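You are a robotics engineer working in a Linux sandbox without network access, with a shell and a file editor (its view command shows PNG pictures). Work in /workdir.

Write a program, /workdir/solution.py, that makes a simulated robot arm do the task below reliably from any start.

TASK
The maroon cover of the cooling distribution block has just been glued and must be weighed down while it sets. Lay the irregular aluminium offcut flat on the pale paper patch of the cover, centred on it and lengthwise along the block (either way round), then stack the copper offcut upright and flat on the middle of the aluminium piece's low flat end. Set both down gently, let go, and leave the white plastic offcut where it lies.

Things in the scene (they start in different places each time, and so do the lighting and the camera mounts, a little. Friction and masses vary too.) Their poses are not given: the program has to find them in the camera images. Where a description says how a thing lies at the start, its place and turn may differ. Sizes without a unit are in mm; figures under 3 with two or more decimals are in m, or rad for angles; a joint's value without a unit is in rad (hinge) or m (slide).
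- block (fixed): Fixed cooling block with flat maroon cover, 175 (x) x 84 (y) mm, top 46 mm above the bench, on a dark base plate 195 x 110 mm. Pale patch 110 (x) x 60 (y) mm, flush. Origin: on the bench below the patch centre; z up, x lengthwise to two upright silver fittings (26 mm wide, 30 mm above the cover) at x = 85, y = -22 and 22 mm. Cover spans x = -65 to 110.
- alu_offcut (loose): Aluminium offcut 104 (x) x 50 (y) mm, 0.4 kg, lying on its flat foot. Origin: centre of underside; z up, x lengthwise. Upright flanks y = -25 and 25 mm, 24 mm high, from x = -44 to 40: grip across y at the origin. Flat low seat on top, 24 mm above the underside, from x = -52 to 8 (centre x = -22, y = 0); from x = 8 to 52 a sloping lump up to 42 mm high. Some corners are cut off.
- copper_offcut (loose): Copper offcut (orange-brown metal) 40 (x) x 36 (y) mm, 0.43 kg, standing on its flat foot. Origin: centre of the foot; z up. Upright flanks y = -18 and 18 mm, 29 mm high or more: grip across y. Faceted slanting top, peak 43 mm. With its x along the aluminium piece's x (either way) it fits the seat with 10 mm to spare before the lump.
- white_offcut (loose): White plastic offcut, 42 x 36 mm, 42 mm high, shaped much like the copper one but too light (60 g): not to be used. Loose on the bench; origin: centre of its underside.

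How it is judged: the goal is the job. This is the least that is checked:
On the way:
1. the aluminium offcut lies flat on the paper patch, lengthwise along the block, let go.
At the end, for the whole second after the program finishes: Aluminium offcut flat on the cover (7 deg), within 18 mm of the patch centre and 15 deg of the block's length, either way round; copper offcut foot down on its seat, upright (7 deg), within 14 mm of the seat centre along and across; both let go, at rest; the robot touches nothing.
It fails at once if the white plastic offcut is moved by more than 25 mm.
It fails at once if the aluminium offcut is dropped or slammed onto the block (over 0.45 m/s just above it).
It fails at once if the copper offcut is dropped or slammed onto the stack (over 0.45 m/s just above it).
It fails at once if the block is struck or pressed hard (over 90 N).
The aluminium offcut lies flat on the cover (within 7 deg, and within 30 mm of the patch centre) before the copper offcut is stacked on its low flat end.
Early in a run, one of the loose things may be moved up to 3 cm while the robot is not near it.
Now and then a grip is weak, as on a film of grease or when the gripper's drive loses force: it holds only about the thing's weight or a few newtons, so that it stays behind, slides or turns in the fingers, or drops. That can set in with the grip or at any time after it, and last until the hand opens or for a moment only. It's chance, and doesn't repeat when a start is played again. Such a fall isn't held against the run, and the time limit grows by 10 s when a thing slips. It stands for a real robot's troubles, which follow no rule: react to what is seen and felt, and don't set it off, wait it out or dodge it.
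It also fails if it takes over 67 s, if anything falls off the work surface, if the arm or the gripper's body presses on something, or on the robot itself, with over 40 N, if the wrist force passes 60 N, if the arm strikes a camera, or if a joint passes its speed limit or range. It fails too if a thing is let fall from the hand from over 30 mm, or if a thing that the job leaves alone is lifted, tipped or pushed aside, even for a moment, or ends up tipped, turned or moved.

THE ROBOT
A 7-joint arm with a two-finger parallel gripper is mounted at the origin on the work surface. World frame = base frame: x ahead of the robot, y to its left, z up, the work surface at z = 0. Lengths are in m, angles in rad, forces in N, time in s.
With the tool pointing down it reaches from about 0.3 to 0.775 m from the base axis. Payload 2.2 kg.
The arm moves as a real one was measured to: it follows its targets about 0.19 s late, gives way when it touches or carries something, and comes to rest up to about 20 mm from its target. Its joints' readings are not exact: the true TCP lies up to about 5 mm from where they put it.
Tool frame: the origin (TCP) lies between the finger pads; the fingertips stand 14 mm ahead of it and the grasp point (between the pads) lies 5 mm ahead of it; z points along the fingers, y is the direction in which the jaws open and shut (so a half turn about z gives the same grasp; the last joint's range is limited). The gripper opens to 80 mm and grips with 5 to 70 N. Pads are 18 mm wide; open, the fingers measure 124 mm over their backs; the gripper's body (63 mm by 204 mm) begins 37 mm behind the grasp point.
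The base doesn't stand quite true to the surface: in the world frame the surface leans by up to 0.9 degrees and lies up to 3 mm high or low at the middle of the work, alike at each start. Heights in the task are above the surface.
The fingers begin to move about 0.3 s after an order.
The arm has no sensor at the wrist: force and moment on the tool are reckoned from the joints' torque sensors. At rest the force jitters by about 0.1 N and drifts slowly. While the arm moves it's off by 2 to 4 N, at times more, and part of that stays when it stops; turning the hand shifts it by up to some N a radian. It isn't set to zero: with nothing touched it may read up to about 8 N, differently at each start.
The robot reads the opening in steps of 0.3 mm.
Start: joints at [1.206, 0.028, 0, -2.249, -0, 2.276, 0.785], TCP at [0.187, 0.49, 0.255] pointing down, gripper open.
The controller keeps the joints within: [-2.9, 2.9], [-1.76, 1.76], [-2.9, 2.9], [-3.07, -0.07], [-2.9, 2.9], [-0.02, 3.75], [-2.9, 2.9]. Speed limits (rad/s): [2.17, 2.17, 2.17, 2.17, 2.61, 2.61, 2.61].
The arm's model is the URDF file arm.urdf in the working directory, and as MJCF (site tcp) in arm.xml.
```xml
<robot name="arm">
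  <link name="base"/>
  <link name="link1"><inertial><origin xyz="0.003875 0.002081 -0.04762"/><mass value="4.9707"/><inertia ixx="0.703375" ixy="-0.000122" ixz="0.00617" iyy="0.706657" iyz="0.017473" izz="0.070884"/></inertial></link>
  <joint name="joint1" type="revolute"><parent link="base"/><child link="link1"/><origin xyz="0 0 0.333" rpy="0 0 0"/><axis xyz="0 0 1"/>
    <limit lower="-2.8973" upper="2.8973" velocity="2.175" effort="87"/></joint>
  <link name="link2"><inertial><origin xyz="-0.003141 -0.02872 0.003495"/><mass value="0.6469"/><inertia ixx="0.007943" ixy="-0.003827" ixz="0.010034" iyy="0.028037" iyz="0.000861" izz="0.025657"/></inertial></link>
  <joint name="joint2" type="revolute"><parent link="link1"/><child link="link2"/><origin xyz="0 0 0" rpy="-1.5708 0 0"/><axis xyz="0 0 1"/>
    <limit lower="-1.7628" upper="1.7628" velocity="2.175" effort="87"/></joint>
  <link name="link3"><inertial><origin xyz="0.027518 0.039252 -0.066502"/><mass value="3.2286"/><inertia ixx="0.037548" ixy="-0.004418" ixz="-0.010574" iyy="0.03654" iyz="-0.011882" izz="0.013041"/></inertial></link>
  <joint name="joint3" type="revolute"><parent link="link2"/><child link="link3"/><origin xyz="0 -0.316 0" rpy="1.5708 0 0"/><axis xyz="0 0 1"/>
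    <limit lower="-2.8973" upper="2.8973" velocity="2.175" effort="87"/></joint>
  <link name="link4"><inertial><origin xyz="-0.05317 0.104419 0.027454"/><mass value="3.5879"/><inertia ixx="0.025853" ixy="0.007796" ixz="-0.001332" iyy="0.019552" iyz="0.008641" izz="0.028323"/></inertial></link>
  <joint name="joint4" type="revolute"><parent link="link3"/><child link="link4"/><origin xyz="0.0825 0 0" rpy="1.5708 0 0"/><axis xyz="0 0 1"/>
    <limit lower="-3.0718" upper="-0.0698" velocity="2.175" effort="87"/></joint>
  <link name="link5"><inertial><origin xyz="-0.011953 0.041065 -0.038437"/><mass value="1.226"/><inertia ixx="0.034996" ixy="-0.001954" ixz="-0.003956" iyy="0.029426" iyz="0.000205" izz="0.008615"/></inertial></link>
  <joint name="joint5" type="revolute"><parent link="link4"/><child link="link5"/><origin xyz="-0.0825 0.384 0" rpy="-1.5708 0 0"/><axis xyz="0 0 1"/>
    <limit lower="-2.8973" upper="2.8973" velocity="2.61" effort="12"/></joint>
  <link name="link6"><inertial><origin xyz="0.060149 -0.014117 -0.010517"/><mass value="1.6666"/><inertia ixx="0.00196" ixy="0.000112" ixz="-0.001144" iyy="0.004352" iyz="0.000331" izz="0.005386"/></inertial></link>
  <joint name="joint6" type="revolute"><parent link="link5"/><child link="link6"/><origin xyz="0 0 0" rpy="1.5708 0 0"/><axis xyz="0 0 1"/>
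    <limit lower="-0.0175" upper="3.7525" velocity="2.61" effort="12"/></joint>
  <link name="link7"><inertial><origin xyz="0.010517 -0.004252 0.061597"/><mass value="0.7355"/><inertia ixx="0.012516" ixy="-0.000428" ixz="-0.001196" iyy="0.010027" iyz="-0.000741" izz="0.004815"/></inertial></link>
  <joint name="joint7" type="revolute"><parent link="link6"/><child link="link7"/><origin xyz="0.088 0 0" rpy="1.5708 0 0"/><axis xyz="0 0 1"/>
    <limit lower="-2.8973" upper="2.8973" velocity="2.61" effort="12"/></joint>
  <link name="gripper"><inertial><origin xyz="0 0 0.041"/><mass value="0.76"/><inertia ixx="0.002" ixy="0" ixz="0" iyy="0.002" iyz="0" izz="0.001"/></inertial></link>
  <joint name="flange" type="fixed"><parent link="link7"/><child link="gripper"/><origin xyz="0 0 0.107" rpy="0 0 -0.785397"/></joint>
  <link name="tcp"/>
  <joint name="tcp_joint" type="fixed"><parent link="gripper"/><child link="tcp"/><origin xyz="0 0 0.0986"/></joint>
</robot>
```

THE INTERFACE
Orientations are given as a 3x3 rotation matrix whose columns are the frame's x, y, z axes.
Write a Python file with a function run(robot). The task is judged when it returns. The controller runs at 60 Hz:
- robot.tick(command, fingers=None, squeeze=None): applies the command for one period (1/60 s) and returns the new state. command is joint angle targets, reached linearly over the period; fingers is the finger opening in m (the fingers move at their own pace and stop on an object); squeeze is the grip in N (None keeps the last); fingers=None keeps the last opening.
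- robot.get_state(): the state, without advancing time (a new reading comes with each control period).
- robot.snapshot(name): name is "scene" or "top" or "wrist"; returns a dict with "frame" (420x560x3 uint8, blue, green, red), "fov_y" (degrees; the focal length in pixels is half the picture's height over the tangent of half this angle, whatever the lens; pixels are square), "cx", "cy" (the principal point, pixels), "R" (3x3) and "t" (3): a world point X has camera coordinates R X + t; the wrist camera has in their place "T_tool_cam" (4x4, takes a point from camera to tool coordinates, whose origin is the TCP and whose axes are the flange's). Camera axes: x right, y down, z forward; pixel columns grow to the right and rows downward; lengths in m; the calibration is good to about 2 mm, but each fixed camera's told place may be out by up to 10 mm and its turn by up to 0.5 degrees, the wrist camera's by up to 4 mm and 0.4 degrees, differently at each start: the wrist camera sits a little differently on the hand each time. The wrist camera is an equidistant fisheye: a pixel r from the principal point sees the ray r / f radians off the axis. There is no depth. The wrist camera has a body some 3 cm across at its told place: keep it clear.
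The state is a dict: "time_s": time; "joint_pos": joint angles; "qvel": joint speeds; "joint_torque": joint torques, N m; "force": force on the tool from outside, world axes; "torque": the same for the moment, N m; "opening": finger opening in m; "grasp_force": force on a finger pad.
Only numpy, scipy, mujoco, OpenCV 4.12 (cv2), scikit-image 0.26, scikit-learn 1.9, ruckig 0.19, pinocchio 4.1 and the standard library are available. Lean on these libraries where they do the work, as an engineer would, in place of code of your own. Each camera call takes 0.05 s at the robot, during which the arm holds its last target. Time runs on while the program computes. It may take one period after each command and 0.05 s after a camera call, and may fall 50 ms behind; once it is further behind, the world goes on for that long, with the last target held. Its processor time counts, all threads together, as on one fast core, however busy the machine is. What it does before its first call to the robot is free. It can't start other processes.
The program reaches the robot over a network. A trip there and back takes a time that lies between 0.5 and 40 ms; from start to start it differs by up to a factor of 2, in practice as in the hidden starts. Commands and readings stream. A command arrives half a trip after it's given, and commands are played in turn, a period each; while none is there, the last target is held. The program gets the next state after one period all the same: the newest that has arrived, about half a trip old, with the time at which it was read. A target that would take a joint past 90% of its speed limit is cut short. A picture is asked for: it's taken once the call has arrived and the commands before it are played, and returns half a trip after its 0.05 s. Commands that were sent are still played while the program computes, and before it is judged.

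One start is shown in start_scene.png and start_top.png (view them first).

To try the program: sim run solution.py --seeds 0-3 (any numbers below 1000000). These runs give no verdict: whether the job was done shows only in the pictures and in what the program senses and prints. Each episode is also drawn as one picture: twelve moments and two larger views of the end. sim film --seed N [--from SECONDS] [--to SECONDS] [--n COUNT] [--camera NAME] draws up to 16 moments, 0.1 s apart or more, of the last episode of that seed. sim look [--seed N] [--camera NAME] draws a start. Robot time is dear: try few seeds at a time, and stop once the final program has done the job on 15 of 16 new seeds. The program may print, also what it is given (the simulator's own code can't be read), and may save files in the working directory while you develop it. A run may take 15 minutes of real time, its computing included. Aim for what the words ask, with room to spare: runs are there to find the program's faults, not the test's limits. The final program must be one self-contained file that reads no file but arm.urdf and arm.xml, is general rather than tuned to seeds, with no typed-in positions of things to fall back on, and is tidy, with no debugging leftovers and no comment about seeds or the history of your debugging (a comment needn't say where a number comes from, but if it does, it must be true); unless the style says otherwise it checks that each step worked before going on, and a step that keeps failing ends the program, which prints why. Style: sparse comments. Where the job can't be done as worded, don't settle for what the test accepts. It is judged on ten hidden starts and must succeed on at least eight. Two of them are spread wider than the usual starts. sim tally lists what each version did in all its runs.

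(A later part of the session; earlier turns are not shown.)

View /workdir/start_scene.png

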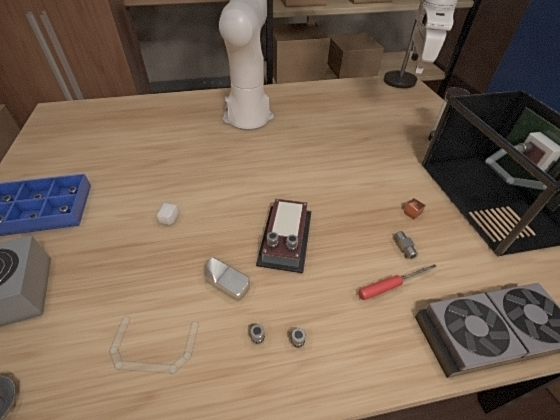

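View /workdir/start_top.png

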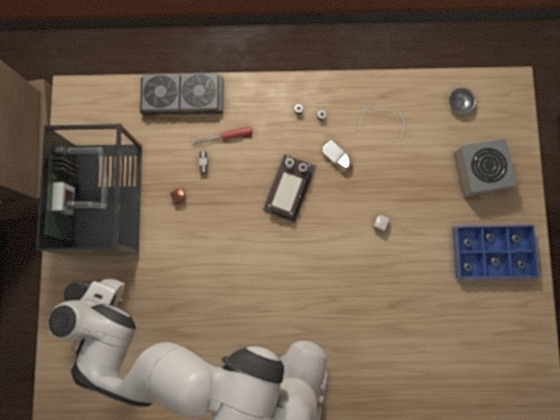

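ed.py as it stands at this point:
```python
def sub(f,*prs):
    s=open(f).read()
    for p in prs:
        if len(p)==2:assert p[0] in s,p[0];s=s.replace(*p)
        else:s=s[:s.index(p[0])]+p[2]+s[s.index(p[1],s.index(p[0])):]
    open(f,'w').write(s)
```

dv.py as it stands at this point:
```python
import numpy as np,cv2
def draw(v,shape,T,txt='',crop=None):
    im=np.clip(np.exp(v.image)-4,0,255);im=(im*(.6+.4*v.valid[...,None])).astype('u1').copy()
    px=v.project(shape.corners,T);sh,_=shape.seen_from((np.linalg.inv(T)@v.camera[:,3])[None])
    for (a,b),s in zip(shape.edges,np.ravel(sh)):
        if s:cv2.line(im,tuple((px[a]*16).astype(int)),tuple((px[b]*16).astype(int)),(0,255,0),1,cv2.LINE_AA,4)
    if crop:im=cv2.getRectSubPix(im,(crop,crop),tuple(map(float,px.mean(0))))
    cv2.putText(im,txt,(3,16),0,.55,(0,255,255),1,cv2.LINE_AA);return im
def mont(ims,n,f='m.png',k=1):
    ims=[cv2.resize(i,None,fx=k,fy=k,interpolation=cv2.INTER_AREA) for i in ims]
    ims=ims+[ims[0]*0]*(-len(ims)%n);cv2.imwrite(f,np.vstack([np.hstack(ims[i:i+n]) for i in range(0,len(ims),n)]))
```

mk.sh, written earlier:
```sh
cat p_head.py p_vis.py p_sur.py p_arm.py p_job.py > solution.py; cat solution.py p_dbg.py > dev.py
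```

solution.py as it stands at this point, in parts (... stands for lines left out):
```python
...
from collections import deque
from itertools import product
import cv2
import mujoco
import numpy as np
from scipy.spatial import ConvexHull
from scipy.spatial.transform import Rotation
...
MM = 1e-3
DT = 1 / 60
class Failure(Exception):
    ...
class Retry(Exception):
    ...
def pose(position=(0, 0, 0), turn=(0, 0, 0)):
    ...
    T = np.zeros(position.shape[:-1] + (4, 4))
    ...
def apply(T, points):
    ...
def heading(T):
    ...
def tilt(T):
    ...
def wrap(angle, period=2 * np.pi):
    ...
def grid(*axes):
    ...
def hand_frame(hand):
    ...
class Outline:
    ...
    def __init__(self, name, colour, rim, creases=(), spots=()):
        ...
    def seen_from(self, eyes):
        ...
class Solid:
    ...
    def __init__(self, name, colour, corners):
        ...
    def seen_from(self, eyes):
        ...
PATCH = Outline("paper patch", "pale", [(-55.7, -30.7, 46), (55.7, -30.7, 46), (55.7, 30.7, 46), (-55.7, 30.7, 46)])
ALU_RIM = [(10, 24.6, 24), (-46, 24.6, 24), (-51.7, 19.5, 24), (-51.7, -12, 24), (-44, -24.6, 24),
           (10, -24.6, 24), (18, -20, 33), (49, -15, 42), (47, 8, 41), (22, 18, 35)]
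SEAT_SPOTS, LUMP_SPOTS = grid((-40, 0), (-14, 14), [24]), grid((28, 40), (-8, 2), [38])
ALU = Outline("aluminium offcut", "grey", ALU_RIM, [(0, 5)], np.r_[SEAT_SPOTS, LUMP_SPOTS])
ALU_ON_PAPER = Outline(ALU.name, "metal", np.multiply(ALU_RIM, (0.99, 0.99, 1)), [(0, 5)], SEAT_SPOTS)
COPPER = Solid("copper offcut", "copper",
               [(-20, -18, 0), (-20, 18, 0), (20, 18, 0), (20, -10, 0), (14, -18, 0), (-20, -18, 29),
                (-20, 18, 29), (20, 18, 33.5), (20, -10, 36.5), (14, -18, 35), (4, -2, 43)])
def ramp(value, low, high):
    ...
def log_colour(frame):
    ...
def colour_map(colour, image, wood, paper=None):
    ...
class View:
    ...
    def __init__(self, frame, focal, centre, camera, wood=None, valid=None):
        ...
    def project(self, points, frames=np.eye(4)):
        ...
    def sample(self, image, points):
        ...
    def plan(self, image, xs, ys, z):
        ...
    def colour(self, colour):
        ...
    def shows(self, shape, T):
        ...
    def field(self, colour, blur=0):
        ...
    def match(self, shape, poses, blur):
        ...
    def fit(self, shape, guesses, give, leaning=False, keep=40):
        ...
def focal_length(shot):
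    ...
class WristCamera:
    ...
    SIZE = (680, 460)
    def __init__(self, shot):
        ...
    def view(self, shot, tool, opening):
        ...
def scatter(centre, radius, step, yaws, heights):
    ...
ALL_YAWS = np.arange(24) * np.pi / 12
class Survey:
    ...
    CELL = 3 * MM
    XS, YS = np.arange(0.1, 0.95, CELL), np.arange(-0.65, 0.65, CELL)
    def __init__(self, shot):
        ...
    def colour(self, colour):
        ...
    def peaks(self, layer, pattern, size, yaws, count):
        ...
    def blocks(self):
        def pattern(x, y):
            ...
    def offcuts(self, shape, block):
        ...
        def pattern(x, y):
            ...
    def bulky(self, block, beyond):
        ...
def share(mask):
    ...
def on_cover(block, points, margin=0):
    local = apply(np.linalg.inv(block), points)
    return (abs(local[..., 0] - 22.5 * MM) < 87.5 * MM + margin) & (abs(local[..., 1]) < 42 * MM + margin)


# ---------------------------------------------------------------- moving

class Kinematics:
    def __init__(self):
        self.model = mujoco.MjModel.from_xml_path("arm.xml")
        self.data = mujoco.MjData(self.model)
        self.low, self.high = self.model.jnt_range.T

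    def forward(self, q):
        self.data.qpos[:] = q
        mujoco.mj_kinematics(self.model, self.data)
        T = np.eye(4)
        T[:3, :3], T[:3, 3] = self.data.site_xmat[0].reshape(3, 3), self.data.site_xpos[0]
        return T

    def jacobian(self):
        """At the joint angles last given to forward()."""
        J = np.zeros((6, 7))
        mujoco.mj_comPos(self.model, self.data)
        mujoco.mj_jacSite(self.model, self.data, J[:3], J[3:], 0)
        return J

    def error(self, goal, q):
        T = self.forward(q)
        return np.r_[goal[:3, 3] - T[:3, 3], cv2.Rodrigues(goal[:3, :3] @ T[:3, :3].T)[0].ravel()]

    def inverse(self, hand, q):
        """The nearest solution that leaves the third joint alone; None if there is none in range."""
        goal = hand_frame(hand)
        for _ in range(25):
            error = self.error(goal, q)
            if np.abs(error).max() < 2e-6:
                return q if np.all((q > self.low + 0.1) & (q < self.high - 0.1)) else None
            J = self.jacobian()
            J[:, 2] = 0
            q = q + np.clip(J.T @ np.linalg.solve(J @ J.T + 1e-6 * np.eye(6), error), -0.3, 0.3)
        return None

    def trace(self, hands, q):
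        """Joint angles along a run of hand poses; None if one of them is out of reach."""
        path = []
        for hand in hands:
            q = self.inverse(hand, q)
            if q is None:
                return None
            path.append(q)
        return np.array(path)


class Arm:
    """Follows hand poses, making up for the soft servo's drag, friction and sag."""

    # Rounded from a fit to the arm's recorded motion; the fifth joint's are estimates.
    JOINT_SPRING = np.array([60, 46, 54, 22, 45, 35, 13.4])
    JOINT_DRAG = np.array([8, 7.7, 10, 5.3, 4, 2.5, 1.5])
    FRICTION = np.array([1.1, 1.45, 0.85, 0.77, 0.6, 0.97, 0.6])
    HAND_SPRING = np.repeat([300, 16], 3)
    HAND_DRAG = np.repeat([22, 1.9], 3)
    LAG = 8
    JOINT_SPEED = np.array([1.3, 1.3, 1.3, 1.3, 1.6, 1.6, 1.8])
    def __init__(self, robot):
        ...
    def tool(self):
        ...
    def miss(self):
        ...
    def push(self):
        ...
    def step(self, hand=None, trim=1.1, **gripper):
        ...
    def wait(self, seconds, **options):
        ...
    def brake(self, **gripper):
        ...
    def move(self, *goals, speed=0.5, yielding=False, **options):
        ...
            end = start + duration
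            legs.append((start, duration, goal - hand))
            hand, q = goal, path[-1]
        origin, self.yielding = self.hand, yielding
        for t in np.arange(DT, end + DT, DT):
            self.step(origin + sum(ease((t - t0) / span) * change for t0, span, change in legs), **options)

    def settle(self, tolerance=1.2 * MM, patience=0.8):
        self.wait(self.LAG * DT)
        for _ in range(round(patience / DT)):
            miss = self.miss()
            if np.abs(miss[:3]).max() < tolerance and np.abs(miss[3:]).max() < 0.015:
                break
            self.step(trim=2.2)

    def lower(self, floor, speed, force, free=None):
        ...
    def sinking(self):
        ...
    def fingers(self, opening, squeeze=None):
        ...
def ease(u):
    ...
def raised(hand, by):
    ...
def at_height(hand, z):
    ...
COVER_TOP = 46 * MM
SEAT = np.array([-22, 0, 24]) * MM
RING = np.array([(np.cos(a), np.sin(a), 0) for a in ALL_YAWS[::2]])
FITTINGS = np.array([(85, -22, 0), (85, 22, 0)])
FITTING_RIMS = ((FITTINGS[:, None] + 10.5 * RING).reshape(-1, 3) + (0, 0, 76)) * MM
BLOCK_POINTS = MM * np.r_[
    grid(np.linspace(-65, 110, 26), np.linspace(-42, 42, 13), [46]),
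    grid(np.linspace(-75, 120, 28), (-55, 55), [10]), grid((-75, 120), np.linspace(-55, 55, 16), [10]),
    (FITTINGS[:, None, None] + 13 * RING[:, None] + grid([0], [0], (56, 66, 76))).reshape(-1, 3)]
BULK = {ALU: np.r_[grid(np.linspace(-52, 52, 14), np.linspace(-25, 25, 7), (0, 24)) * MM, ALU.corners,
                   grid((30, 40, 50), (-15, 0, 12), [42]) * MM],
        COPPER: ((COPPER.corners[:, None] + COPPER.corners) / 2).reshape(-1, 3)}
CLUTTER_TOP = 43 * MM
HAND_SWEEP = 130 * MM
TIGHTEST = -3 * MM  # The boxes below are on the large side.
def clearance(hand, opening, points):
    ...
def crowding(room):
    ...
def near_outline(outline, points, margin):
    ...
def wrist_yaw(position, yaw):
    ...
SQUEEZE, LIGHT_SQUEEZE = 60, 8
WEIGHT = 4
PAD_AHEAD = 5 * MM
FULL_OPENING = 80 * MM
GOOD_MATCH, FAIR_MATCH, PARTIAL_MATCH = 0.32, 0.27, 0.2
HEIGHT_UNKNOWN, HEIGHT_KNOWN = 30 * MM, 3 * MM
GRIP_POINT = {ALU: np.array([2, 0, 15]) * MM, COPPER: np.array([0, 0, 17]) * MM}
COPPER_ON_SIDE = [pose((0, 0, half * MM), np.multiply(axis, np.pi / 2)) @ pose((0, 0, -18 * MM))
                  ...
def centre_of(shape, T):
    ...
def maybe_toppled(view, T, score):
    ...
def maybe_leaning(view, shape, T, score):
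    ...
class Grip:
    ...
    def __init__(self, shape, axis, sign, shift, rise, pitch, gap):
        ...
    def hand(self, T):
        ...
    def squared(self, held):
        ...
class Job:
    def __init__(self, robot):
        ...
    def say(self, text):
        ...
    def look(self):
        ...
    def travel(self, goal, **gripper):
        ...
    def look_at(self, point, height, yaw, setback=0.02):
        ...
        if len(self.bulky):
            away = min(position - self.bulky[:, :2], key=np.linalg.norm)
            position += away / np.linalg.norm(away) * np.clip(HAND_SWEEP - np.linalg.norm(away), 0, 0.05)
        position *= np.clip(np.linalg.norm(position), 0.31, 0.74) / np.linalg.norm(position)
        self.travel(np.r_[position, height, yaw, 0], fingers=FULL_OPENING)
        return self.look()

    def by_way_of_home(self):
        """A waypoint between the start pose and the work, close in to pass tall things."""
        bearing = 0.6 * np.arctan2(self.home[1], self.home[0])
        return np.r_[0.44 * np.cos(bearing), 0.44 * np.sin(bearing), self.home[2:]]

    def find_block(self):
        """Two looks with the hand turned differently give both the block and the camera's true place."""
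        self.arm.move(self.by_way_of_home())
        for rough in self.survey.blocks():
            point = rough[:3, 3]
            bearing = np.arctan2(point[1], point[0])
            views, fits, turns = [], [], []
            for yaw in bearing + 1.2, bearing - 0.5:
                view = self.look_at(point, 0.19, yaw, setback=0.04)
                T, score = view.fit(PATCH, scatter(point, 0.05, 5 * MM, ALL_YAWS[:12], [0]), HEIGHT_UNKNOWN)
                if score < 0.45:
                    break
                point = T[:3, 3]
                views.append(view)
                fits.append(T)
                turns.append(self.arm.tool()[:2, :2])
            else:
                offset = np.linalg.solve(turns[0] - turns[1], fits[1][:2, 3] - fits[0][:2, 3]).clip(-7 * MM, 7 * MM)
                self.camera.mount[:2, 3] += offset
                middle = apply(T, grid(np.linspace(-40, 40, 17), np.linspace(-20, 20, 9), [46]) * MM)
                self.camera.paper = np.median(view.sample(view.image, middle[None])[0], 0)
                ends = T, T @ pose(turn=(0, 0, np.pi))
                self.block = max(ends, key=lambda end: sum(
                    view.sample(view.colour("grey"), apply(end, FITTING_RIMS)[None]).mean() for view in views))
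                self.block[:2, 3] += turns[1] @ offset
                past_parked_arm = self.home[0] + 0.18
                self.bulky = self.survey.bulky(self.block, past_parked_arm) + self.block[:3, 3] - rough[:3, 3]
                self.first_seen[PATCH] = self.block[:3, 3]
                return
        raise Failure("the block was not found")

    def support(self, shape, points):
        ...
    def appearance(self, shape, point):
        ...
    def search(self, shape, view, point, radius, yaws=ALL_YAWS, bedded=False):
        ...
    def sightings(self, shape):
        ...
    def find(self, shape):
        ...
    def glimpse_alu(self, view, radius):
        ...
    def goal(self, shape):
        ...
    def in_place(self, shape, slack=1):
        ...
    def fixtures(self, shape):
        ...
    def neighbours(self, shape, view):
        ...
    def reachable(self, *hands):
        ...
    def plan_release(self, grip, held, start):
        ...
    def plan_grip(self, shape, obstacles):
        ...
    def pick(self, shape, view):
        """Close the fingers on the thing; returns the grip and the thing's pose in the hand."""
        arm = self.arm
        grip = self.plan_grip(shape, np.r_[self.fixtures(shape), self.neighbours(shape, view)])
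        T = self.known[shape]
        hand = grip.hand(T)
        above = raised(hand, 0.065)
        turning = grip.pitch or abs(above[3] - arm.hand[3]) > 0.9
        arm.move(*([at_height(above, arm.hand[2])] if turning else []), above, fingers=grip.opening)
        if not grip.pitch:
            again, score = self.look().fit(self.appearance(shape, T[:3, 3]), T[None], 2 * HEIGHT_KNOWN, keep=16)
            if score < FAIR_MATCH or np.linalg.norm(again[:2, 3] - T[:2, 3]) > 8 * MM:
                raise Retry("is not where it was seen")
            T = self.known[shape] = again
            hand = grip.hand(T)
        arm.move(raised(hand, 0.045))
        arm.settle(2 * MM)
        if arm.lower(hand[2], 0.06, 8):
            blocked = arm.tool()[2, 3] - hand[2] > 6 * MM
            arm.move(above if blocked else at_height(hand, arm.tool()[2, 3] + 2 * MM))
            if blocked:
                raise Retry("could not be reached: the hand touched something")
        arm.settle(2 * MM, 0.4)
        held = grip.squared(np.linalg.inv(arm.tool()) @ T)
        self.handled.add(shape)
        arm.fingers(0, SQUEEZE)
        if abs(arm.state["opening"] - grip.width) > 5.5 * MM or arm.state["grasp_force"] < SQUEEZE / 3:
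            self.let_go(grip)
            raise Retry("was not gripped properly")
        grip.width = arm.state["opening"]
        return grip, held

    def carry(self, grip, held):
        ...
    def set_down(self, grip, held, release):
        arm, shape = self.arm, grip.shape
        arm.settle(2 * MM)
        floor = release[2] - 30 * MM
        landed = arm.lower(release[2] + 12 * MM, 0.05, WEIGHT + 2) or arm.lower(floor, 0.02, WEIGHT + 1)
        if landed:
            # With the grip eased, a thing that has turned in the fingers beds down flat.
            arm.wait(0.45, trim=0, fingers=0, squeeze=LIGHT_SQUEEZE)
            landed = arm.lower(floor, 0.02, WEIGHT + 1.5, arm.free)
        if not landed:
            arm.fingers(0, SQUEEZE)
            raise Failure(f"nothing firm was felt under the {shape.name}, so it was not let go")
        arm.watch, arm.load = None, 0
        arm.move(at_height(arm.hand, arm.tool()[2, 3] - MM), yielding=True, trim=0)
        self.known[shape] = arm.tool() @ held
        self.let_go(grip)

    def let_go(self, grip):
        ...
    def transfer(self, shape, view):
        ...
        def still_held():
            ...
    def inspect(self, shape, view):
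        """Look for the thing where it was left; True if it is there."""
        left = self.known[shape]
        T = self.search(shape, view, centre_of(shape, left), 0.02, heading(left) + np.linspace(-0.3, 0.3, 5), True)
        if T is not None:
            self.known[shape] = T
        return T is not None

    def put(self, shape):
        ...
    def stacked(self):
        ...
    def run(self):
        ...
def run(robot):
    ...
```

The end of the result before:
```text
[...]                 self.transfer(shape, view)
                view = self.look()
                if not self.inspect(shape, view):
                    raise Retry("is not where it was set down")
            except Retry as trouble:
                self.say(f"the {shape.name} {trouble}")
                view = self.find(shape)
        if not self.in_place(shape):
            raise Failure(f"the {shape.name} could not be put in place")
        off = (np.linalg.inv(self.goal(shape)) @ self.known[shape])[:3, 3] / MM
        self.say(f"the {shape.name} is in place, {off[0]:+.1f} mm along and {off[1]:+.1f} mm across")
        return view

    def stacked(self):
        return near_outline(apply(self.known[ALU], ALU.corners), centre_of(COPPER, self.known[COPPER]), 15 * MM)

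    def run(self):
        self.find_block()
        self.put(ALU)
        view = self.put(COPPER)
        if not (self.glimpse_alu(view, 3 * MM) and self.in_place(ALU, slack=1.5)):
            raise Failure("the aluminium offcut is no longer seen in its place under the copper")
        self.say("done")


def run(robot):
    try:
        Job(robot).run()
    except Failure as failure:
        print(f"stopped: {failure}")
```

```bash
cd /workdir; python3 - <<'E'
from ed import sub
sub('p_arm.py',("# Rounded from a fit to the arm's recorded motion; the fifth joint's are estimates.","# Approximate values, based on a fit to the arm's recorded motion."),
("tolerance=1.2 * MM, ",""),("< tolerance","< 2 * MM"),("    LAG = 8\n","    LAG = 8  # control periods\n"))
sub('p_job.py',("settle(2 * MM)","settle()"),("settle(2 * MM, 0.4)","settle(patience=0.4)"),("by_way_of_home","gateway"),
("        T = self.search(shape, view, centre_of(shape, left), 0.02, heading(left) + np.linspace(-0.3, 0.3, 5), True)","        yaws = heading(left) + np.linspace(-0.3, 0.3, 5)\n        T = self.search(shape, view, centre_of(shape, left), 0.02, yaws, bedded=True)"))
E
sh mk.sh; sim run solution.py --seeds 1000-1007
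```

```text
seed 1000: ran (36.27 s, 1.05 s of it while the program computed)
  peaks (forces smoothed over 0.04 s; joint_speed as a share of its limit): {'wrist_N': 6.24, 'joint_speed': 0.69}
  printed:
     19.7 s  the aluminium offcut is in place, +1.8 mm along and +0.8 mm across
     34.7 s  the copper offcut is in place, +3.9 mm along and +0.4 mm across
     34.7 s  done
seed 1001: ran (33.45 s, 0.88 s of it while the program computed)
  peaks (forces smoothed over 0.04 s; joint_speed as a share of its limit): {'wrist_N': 5.46, 'joint_speed': 0.7}
  printed:
     19.3 s  the aluminium offcut is in place, +0.1 mm along and -1.3 mm across
     31.9 s  the copper offcut is in place, -1.4 mm along and +0.2 mm across
     31.9 s  done
seed 1002: ran (34.73 s, 0.69 s of it while the program computed)
  peaks (forces smoothed over 0.04 s; joint_speed as a share of its limit): {'wrist_N': 6.78, 'joint_speed': 0.69}
  printed:
     19.8 s  the aluminium offcut is in place, +5.7 mm along and -1.2 mm across
     33.2 s  the copper offcut is in place, +0.2 mm along and -0.7 mm across
     33.2 s  done
seed 1003: ran (37.0 s, 0.95 s of it while the program computed)
  peaks (forces smoothed over 0.04 s; joint_speed as a share of its limit): {'wrist_N': 5.79, 'joint_speed': 0.69}
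  printed:
     19.9 s  the aluminium offcut is in place, +1.9 mm along and -1.8 mm across
     35.5 s  the copper offcut is in place, +0.3 mm along and +3.3 mm across
     35.5 s  done
seed 1004: ran (36.03 s, 0.88 s of it while the program computed)
  peaks (forces smoothed over 0.04 s; joint_speed as a share of its limit): {'wrist_N': 6.66, 'joint_speed': 0.7}
  printed:
     20.0 s  the aluminium offcut is in place, +3.5 mm along and +2.3 mm across
     34.5 s  the copper offcut is in place, +3.7 mm along and -1.4 mm across
     34.5 s  done
seed 1005: ran (34.08 s, 0.78 s of it while the program computed)
  peaks (forces smoothed over 0.04 s; joint_speed as a share of its limit): {'wrist_N': 6.22, 'joint_speed': 0.69}
  printed:
     17.7 s  the aluminium offcut is in place, +1.6 mm along and -2.8 mm across
     32.6 s  the copper offcut is in place, -0.9 mm along and +0.7 mm across
     32.6 s  done
seed 1006: ran (40.28 s, 1.33 s of it while the program computed)
  peaks (forces smoothed over 0.04 s; joint_speed as a share of its limit): {'wrist_N': 7.43, 'joint_speed': 0.69}
  printed:
     17.3 s  the aluminium offcut is in place, +0.0 mm along and -2.5 mm across
     25.2 s  the copper offcut slipped from the fingers
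     38.6 s  the copper offcut is in place, +0.7 mm along and +0.1 mm across
     38.6 s  done
seed 1007: ran (32.82 s, 0.83 s of it while the program computed)
  peaks (forces smoothed over 0.04 s; joint_speed as a share of its limit): {'wrist_N': 5.6, 'joint_speed': 0.69}
  printed:
     18.0 s  the aluminium offcut is in place, +1.8 mm along and -0.3 mm across
     31.4 s  the copper offcut is in place, +2.9 mm along and -1.3 mm across
     31.4 s  done
seed 1000 drawn, picture: /workdir/pics/film_31_1000.png
seed 1001 drawn, picture: /workdir/pics/film_31_1001.png
seed 1002 drawn, picture: /workdir/pics/film_31_1002.png
seed 1003 drawn, picture: /workdir/pics/film_31_1003.png
seed 1004 drawn, picture: /workdir/pics/film_31_1004.png
seed 1005 drawn, picture: /workdir/pics/film_31_1005.png
seed 1006 drawn, picture: /workdir/pics/film_31_1006.png
seed 1007 drawn, picture: /workdir/pics/film_31_1007.png
8 run
```

```bash
cd /workdir; sim run solution.py --seeds 1008-1015 | grep -v drawn; python3 - <<'E'
import cv2,glob
from dv import mont
F=[cv2.imread(glob.glob(f'pics/film_*_{s}.png')[0]) for s in range(1000,1016)]
mont([f[675:,:600] for f in F],4,'m.png',.8);mont([f[675:,600:] for f in F],4,'m2.png',.8)
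E
```

View /workdir/m.png

```text
seed 1008: ran (33.68 s, 0.76 s of it while the program computed)
  peaks (forces smoothed over 0.04 s; joint_speed as a share of its limit): {'wrist_N': 6.15, 'joint_speed': 0.69}
  printed:
     19.2 s  the aluminium offcut is in place, +3.7 mm along and -3.6 mm across
     32.1 s  the copper offcut is in place, +1.7 mm along and +2.9 mm across
     32.1 s  done
seed 1009: ran (32.7 s, 0.92 s of it while the program computed)
  peaks (forces smoothed over 0.04 s; joint_speed as a share of its limit): {'wrist_N': 5.79, 'joint_speed': 0.69}
  printed:
     18.0 s  the aluminium offcut is in place, -0.9 mm along and -0.8 mm across
     31.2 s  the copper offcut is in place, -0.8 mm along and -3.5 mm across
     31.2 s  done
seed 1010: ran (34.39 s, 0.7 s of it while the program computed)
  peaks (forces smoothed over 0.04 s; joint_speed as a share of its limit): {'wrist_N': 6.9, 'joint_speed': 0.7}
  printed:
     19.5 s  the aluminium offcut is in place, +0.7 mm along and +0.1 mm across
     32.9 s  the copper offcut is in place, +1.5 mm along and -1.7 mm across
     32.9 s  done
seed 1011: ran (33.54 s, 0.82 s of it while the program computed)
  peaks (forces smoothed over 0.04 s; joint_speed as a share of its limit): {'wrist_N': 5.52, 'joint_speed': 0.69}
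  printed:
     19.6 s  the aluminium offcut is in place, +2.6 mm along and -0.3 mm across
     32.0 s  the copper offcut is in place, -2.5 mm along and -1.7 mm across
     32.0 s  done
seed 1012: ran (37.17 s, 1.16 s of it while the program computed)
  peaks (forces smoothed over 0.04 s; joint_speed as a share of its limit): {'wrist_N': 6.73, 'joint_speed': 0.69}
  printed:
     19.3 s  the aluminium offcut is in place, +3.0 mm along and -3.5 mm across
     35.6 s  the copper offcut is in place, -5.0 mm along and +2.0 mm across
     35.6 s  done
seed 1013: ran (33.27 s, 0.93 s of it while the program computed)
  peaks (forces smoothed over 0.04 s; joint_speed as a share of its limit): {'wrist_N': 5.2, 'joint_speed': 0.69}
  printed:
     17.8 s  the aluminium offcut is in place, +2.6 mm along and -2.6 mm across
     31.7 s  the copper offcut is in place, +0.9 mm along and +1.9 mm across
     31.7 s  done
seed 1014: ran (33.67 s, 0.88 s of it while the program computed)
  peaks (forces smoothed over 0.04 s; joint_speed as a share of its limit): {'wrist_N': 6.03, 'joint_speed': 0.7}
  printed:
     18.9 s  the aluminium offcut is in place, +2.8 mm along and -3.5 mm across
     32.1 s  the copper offcut is in place, +2.0 mm along and -4.2 mm across
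     32.1 s  done
seed 1015: ran (31.17 s, 1.07 s of it while the program computed)
  peaks (forces smoothed over 0.04 s; joint_speed as a share of its limit): {'wrist_N': 6.74, 'joint_speed': 0.69}
  printed:
     17.3 s  the aluminium offcut is in place, -1.0 mm along and -0.2 mm across
     29.6 s  the copper offcut is in place, +1.3 mm along and +0.2 mm across
     29.6 s  done
8 run
```

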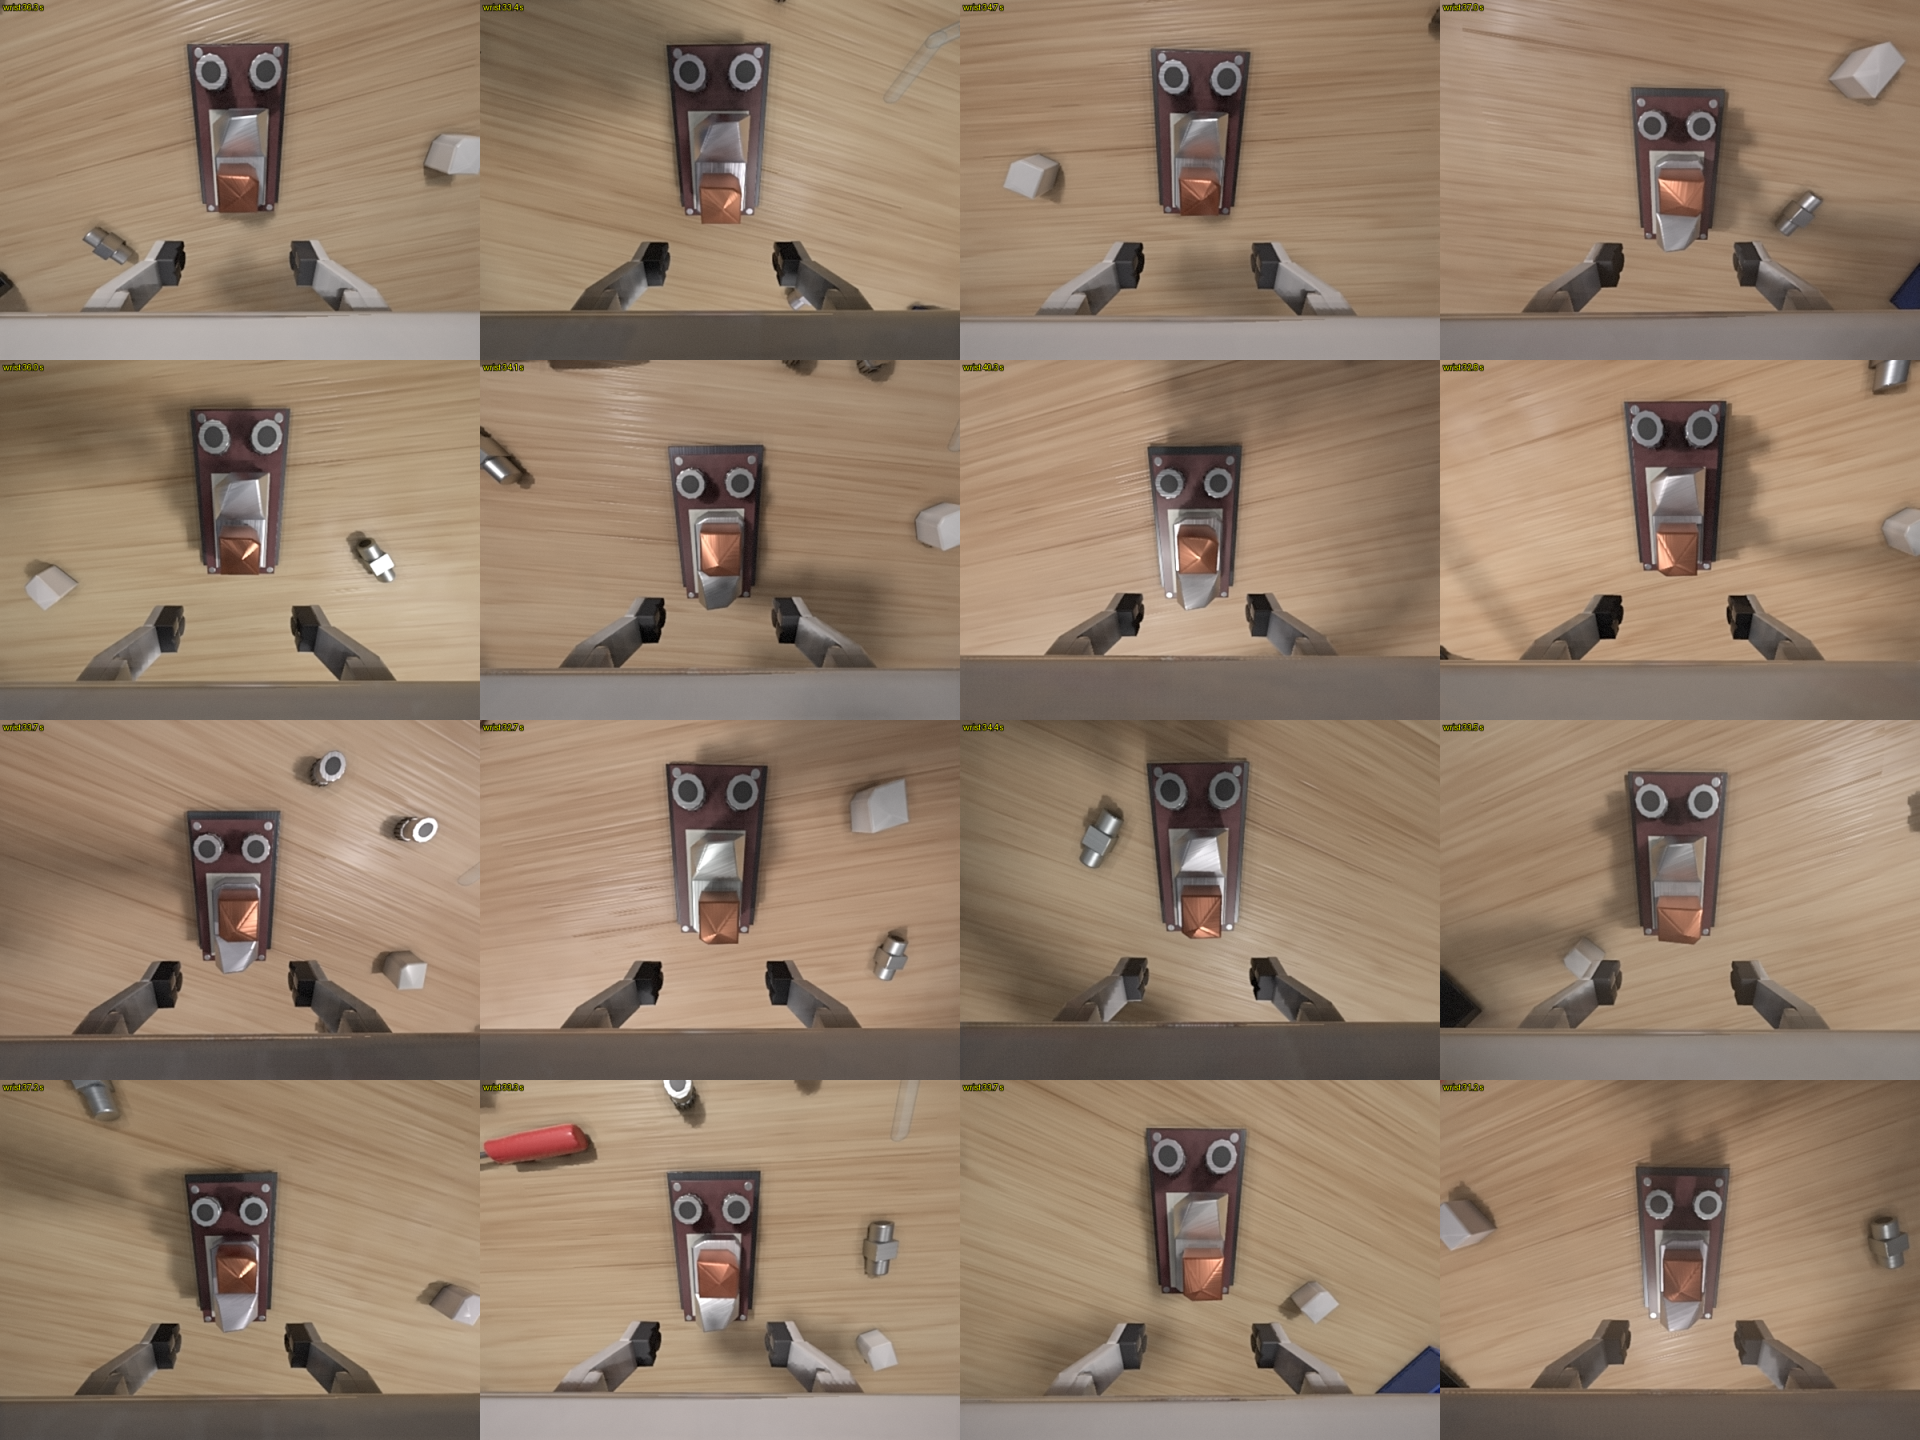

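```bash
cd /workdir; python3 - <<'E'
import cv2,glob,numpy as np
from dv import mont
ims=[]
for s in range(1000,1016):
    f=cv2.imread(glob.glob(f'pics/film_*_{s}.png')[0]);a=f[:225,:300];b=f[450:675,900:1200]
    d=cv2.GaussianBlur(cv2.absdiff(a,b).max(2),(3,3),0)>28;o=a.copy();o[d]=o[d]//2+np.array([0,127,0],'u1');ims.append(o[60:210,20:280])
mont(ims,4,k=1.85)
E
sim film --seed 1006 --from 22.4 --to 24.6 --n 12 --camera wrist; cp "$(ls -t pics/* | head -1)" m2.png; sim tally | tail -30
```

View /workdir/m.png

View /workdir/m2.png

```text
picture: /workdir/pics/part_0_1006.png
version 1, probe0.py: 2 runs, on seeds 0-1; peak wrist force 0 N, highest fall 0 mm, largest shift of a thing to be left alone 0 mm
version 2, probe1.py: 1 runs, on seeds 0; peak wrist force 3 N, highest fall 0 mm, largest shift of a thing to be left alone 0 mm
version 3, dev.py: 1 runs, on seeds 1; peak wrist force 6 N, highest fall 0 mm, largest shift of a thing to be left alone 0 mm
version 4, dev.py: 4 runs, on seeds 2-5; peak wrist force 6 N, highest fall 0 mm, largest shift of a thing to be left alone 0 mm
version 5, dev.py: 5 runs, on seeds 2,7-9,12; peak wrist force 7 N, highest fall 2 mm, largest shift of a thing to be left alone 0 mm
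version 6, dev.py: 6 runs, on seeds 13-18; peak wrist force 7 N, highest fall 0 mm, largest shift of a thing to be left alone 0 mm
version 7, dev.py: 4 runs, on seeds 20,27,32,34; peak wrist force 6 N, highest fall 0 mm, largest shift of a thing to be left alone 0 mm
version 8, solution.py as it stands: 16 runs, on seeds 1000-1015; peak wrist force 7 N, highest fall 0 mm, largest shift of a thing to be left alone 0 mm
```

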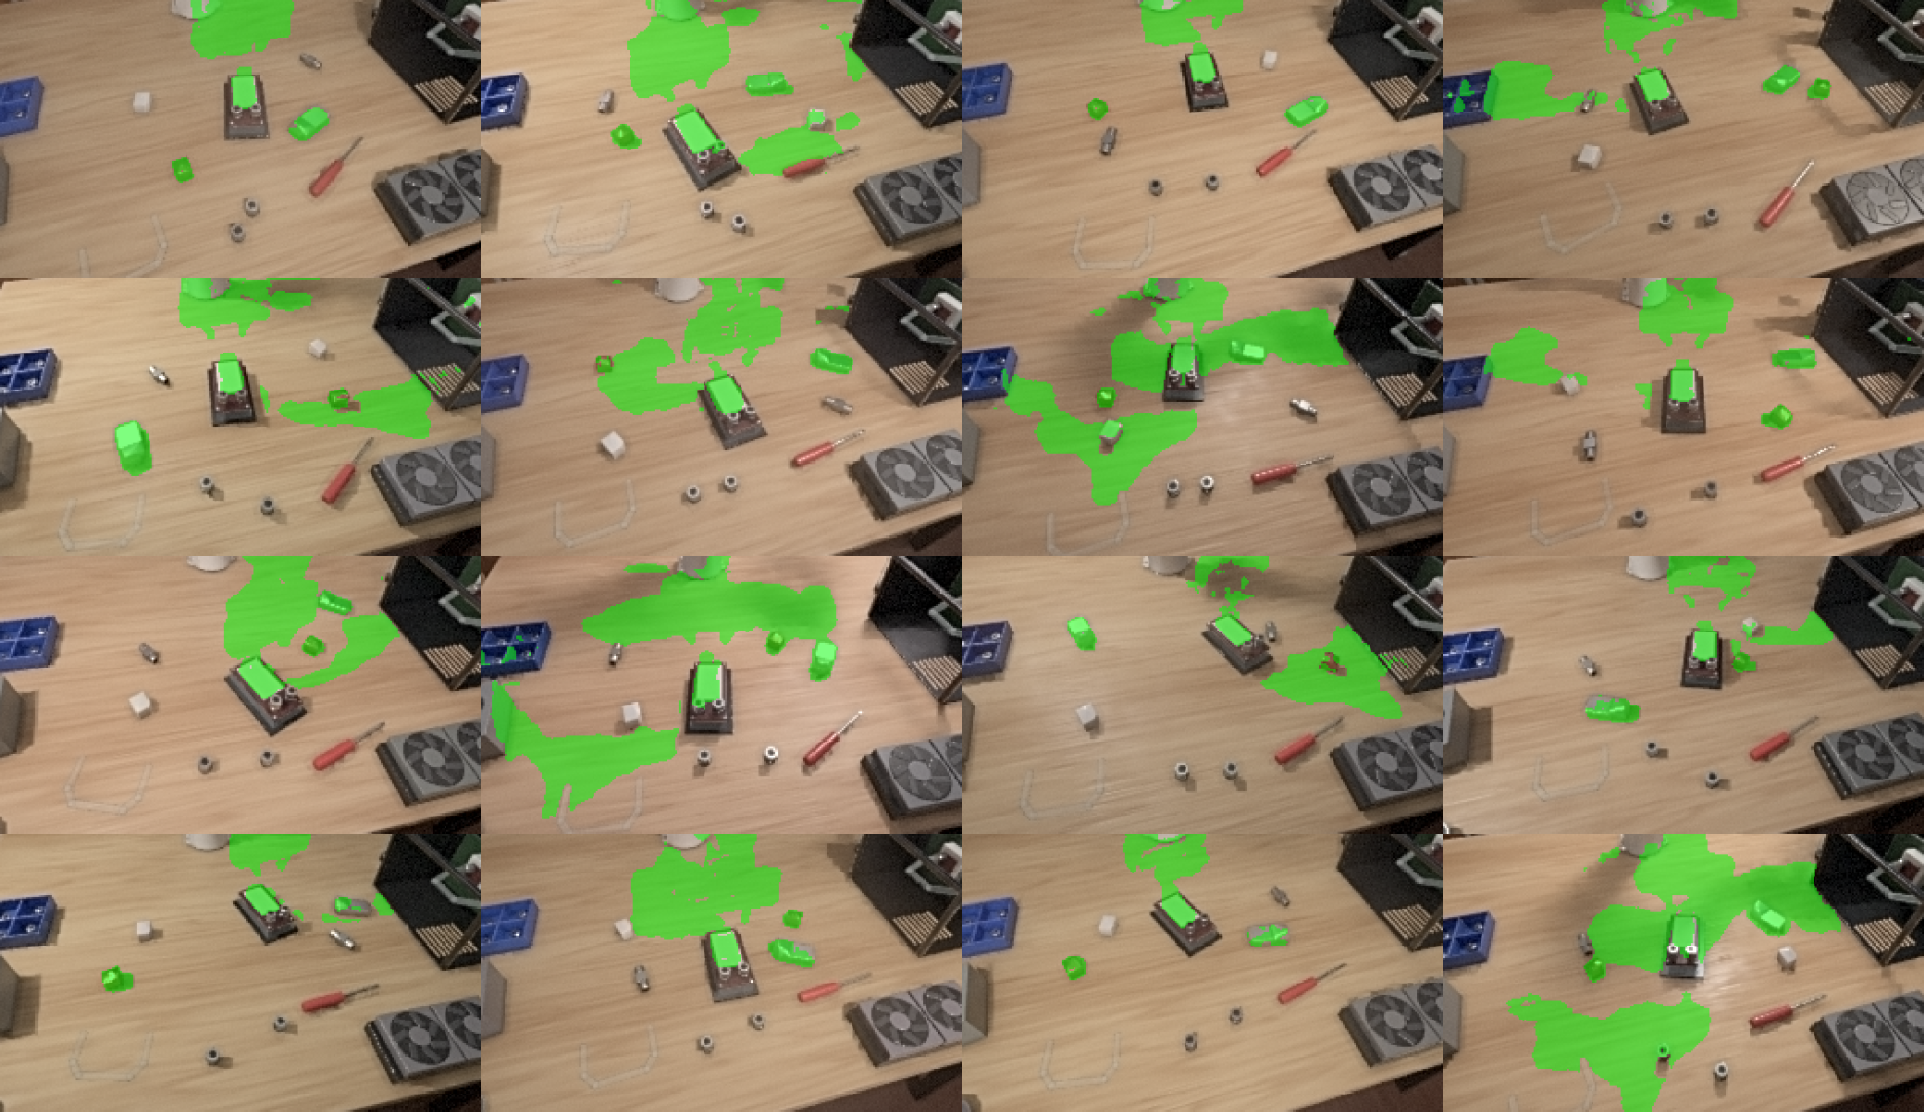

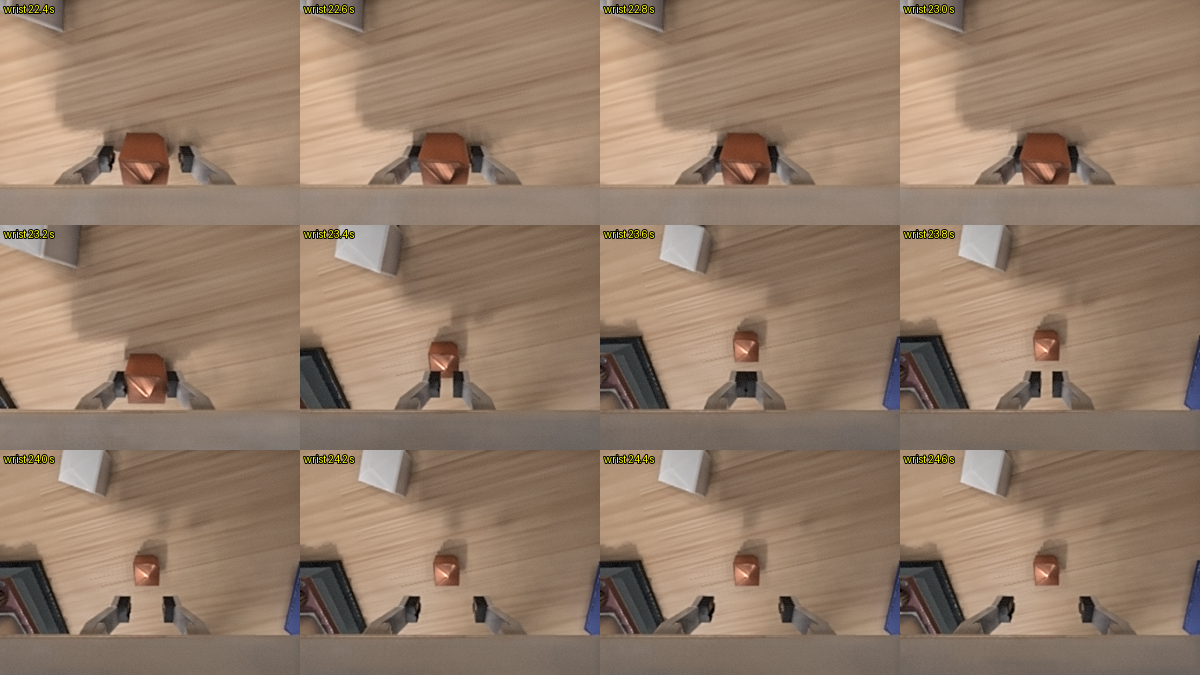

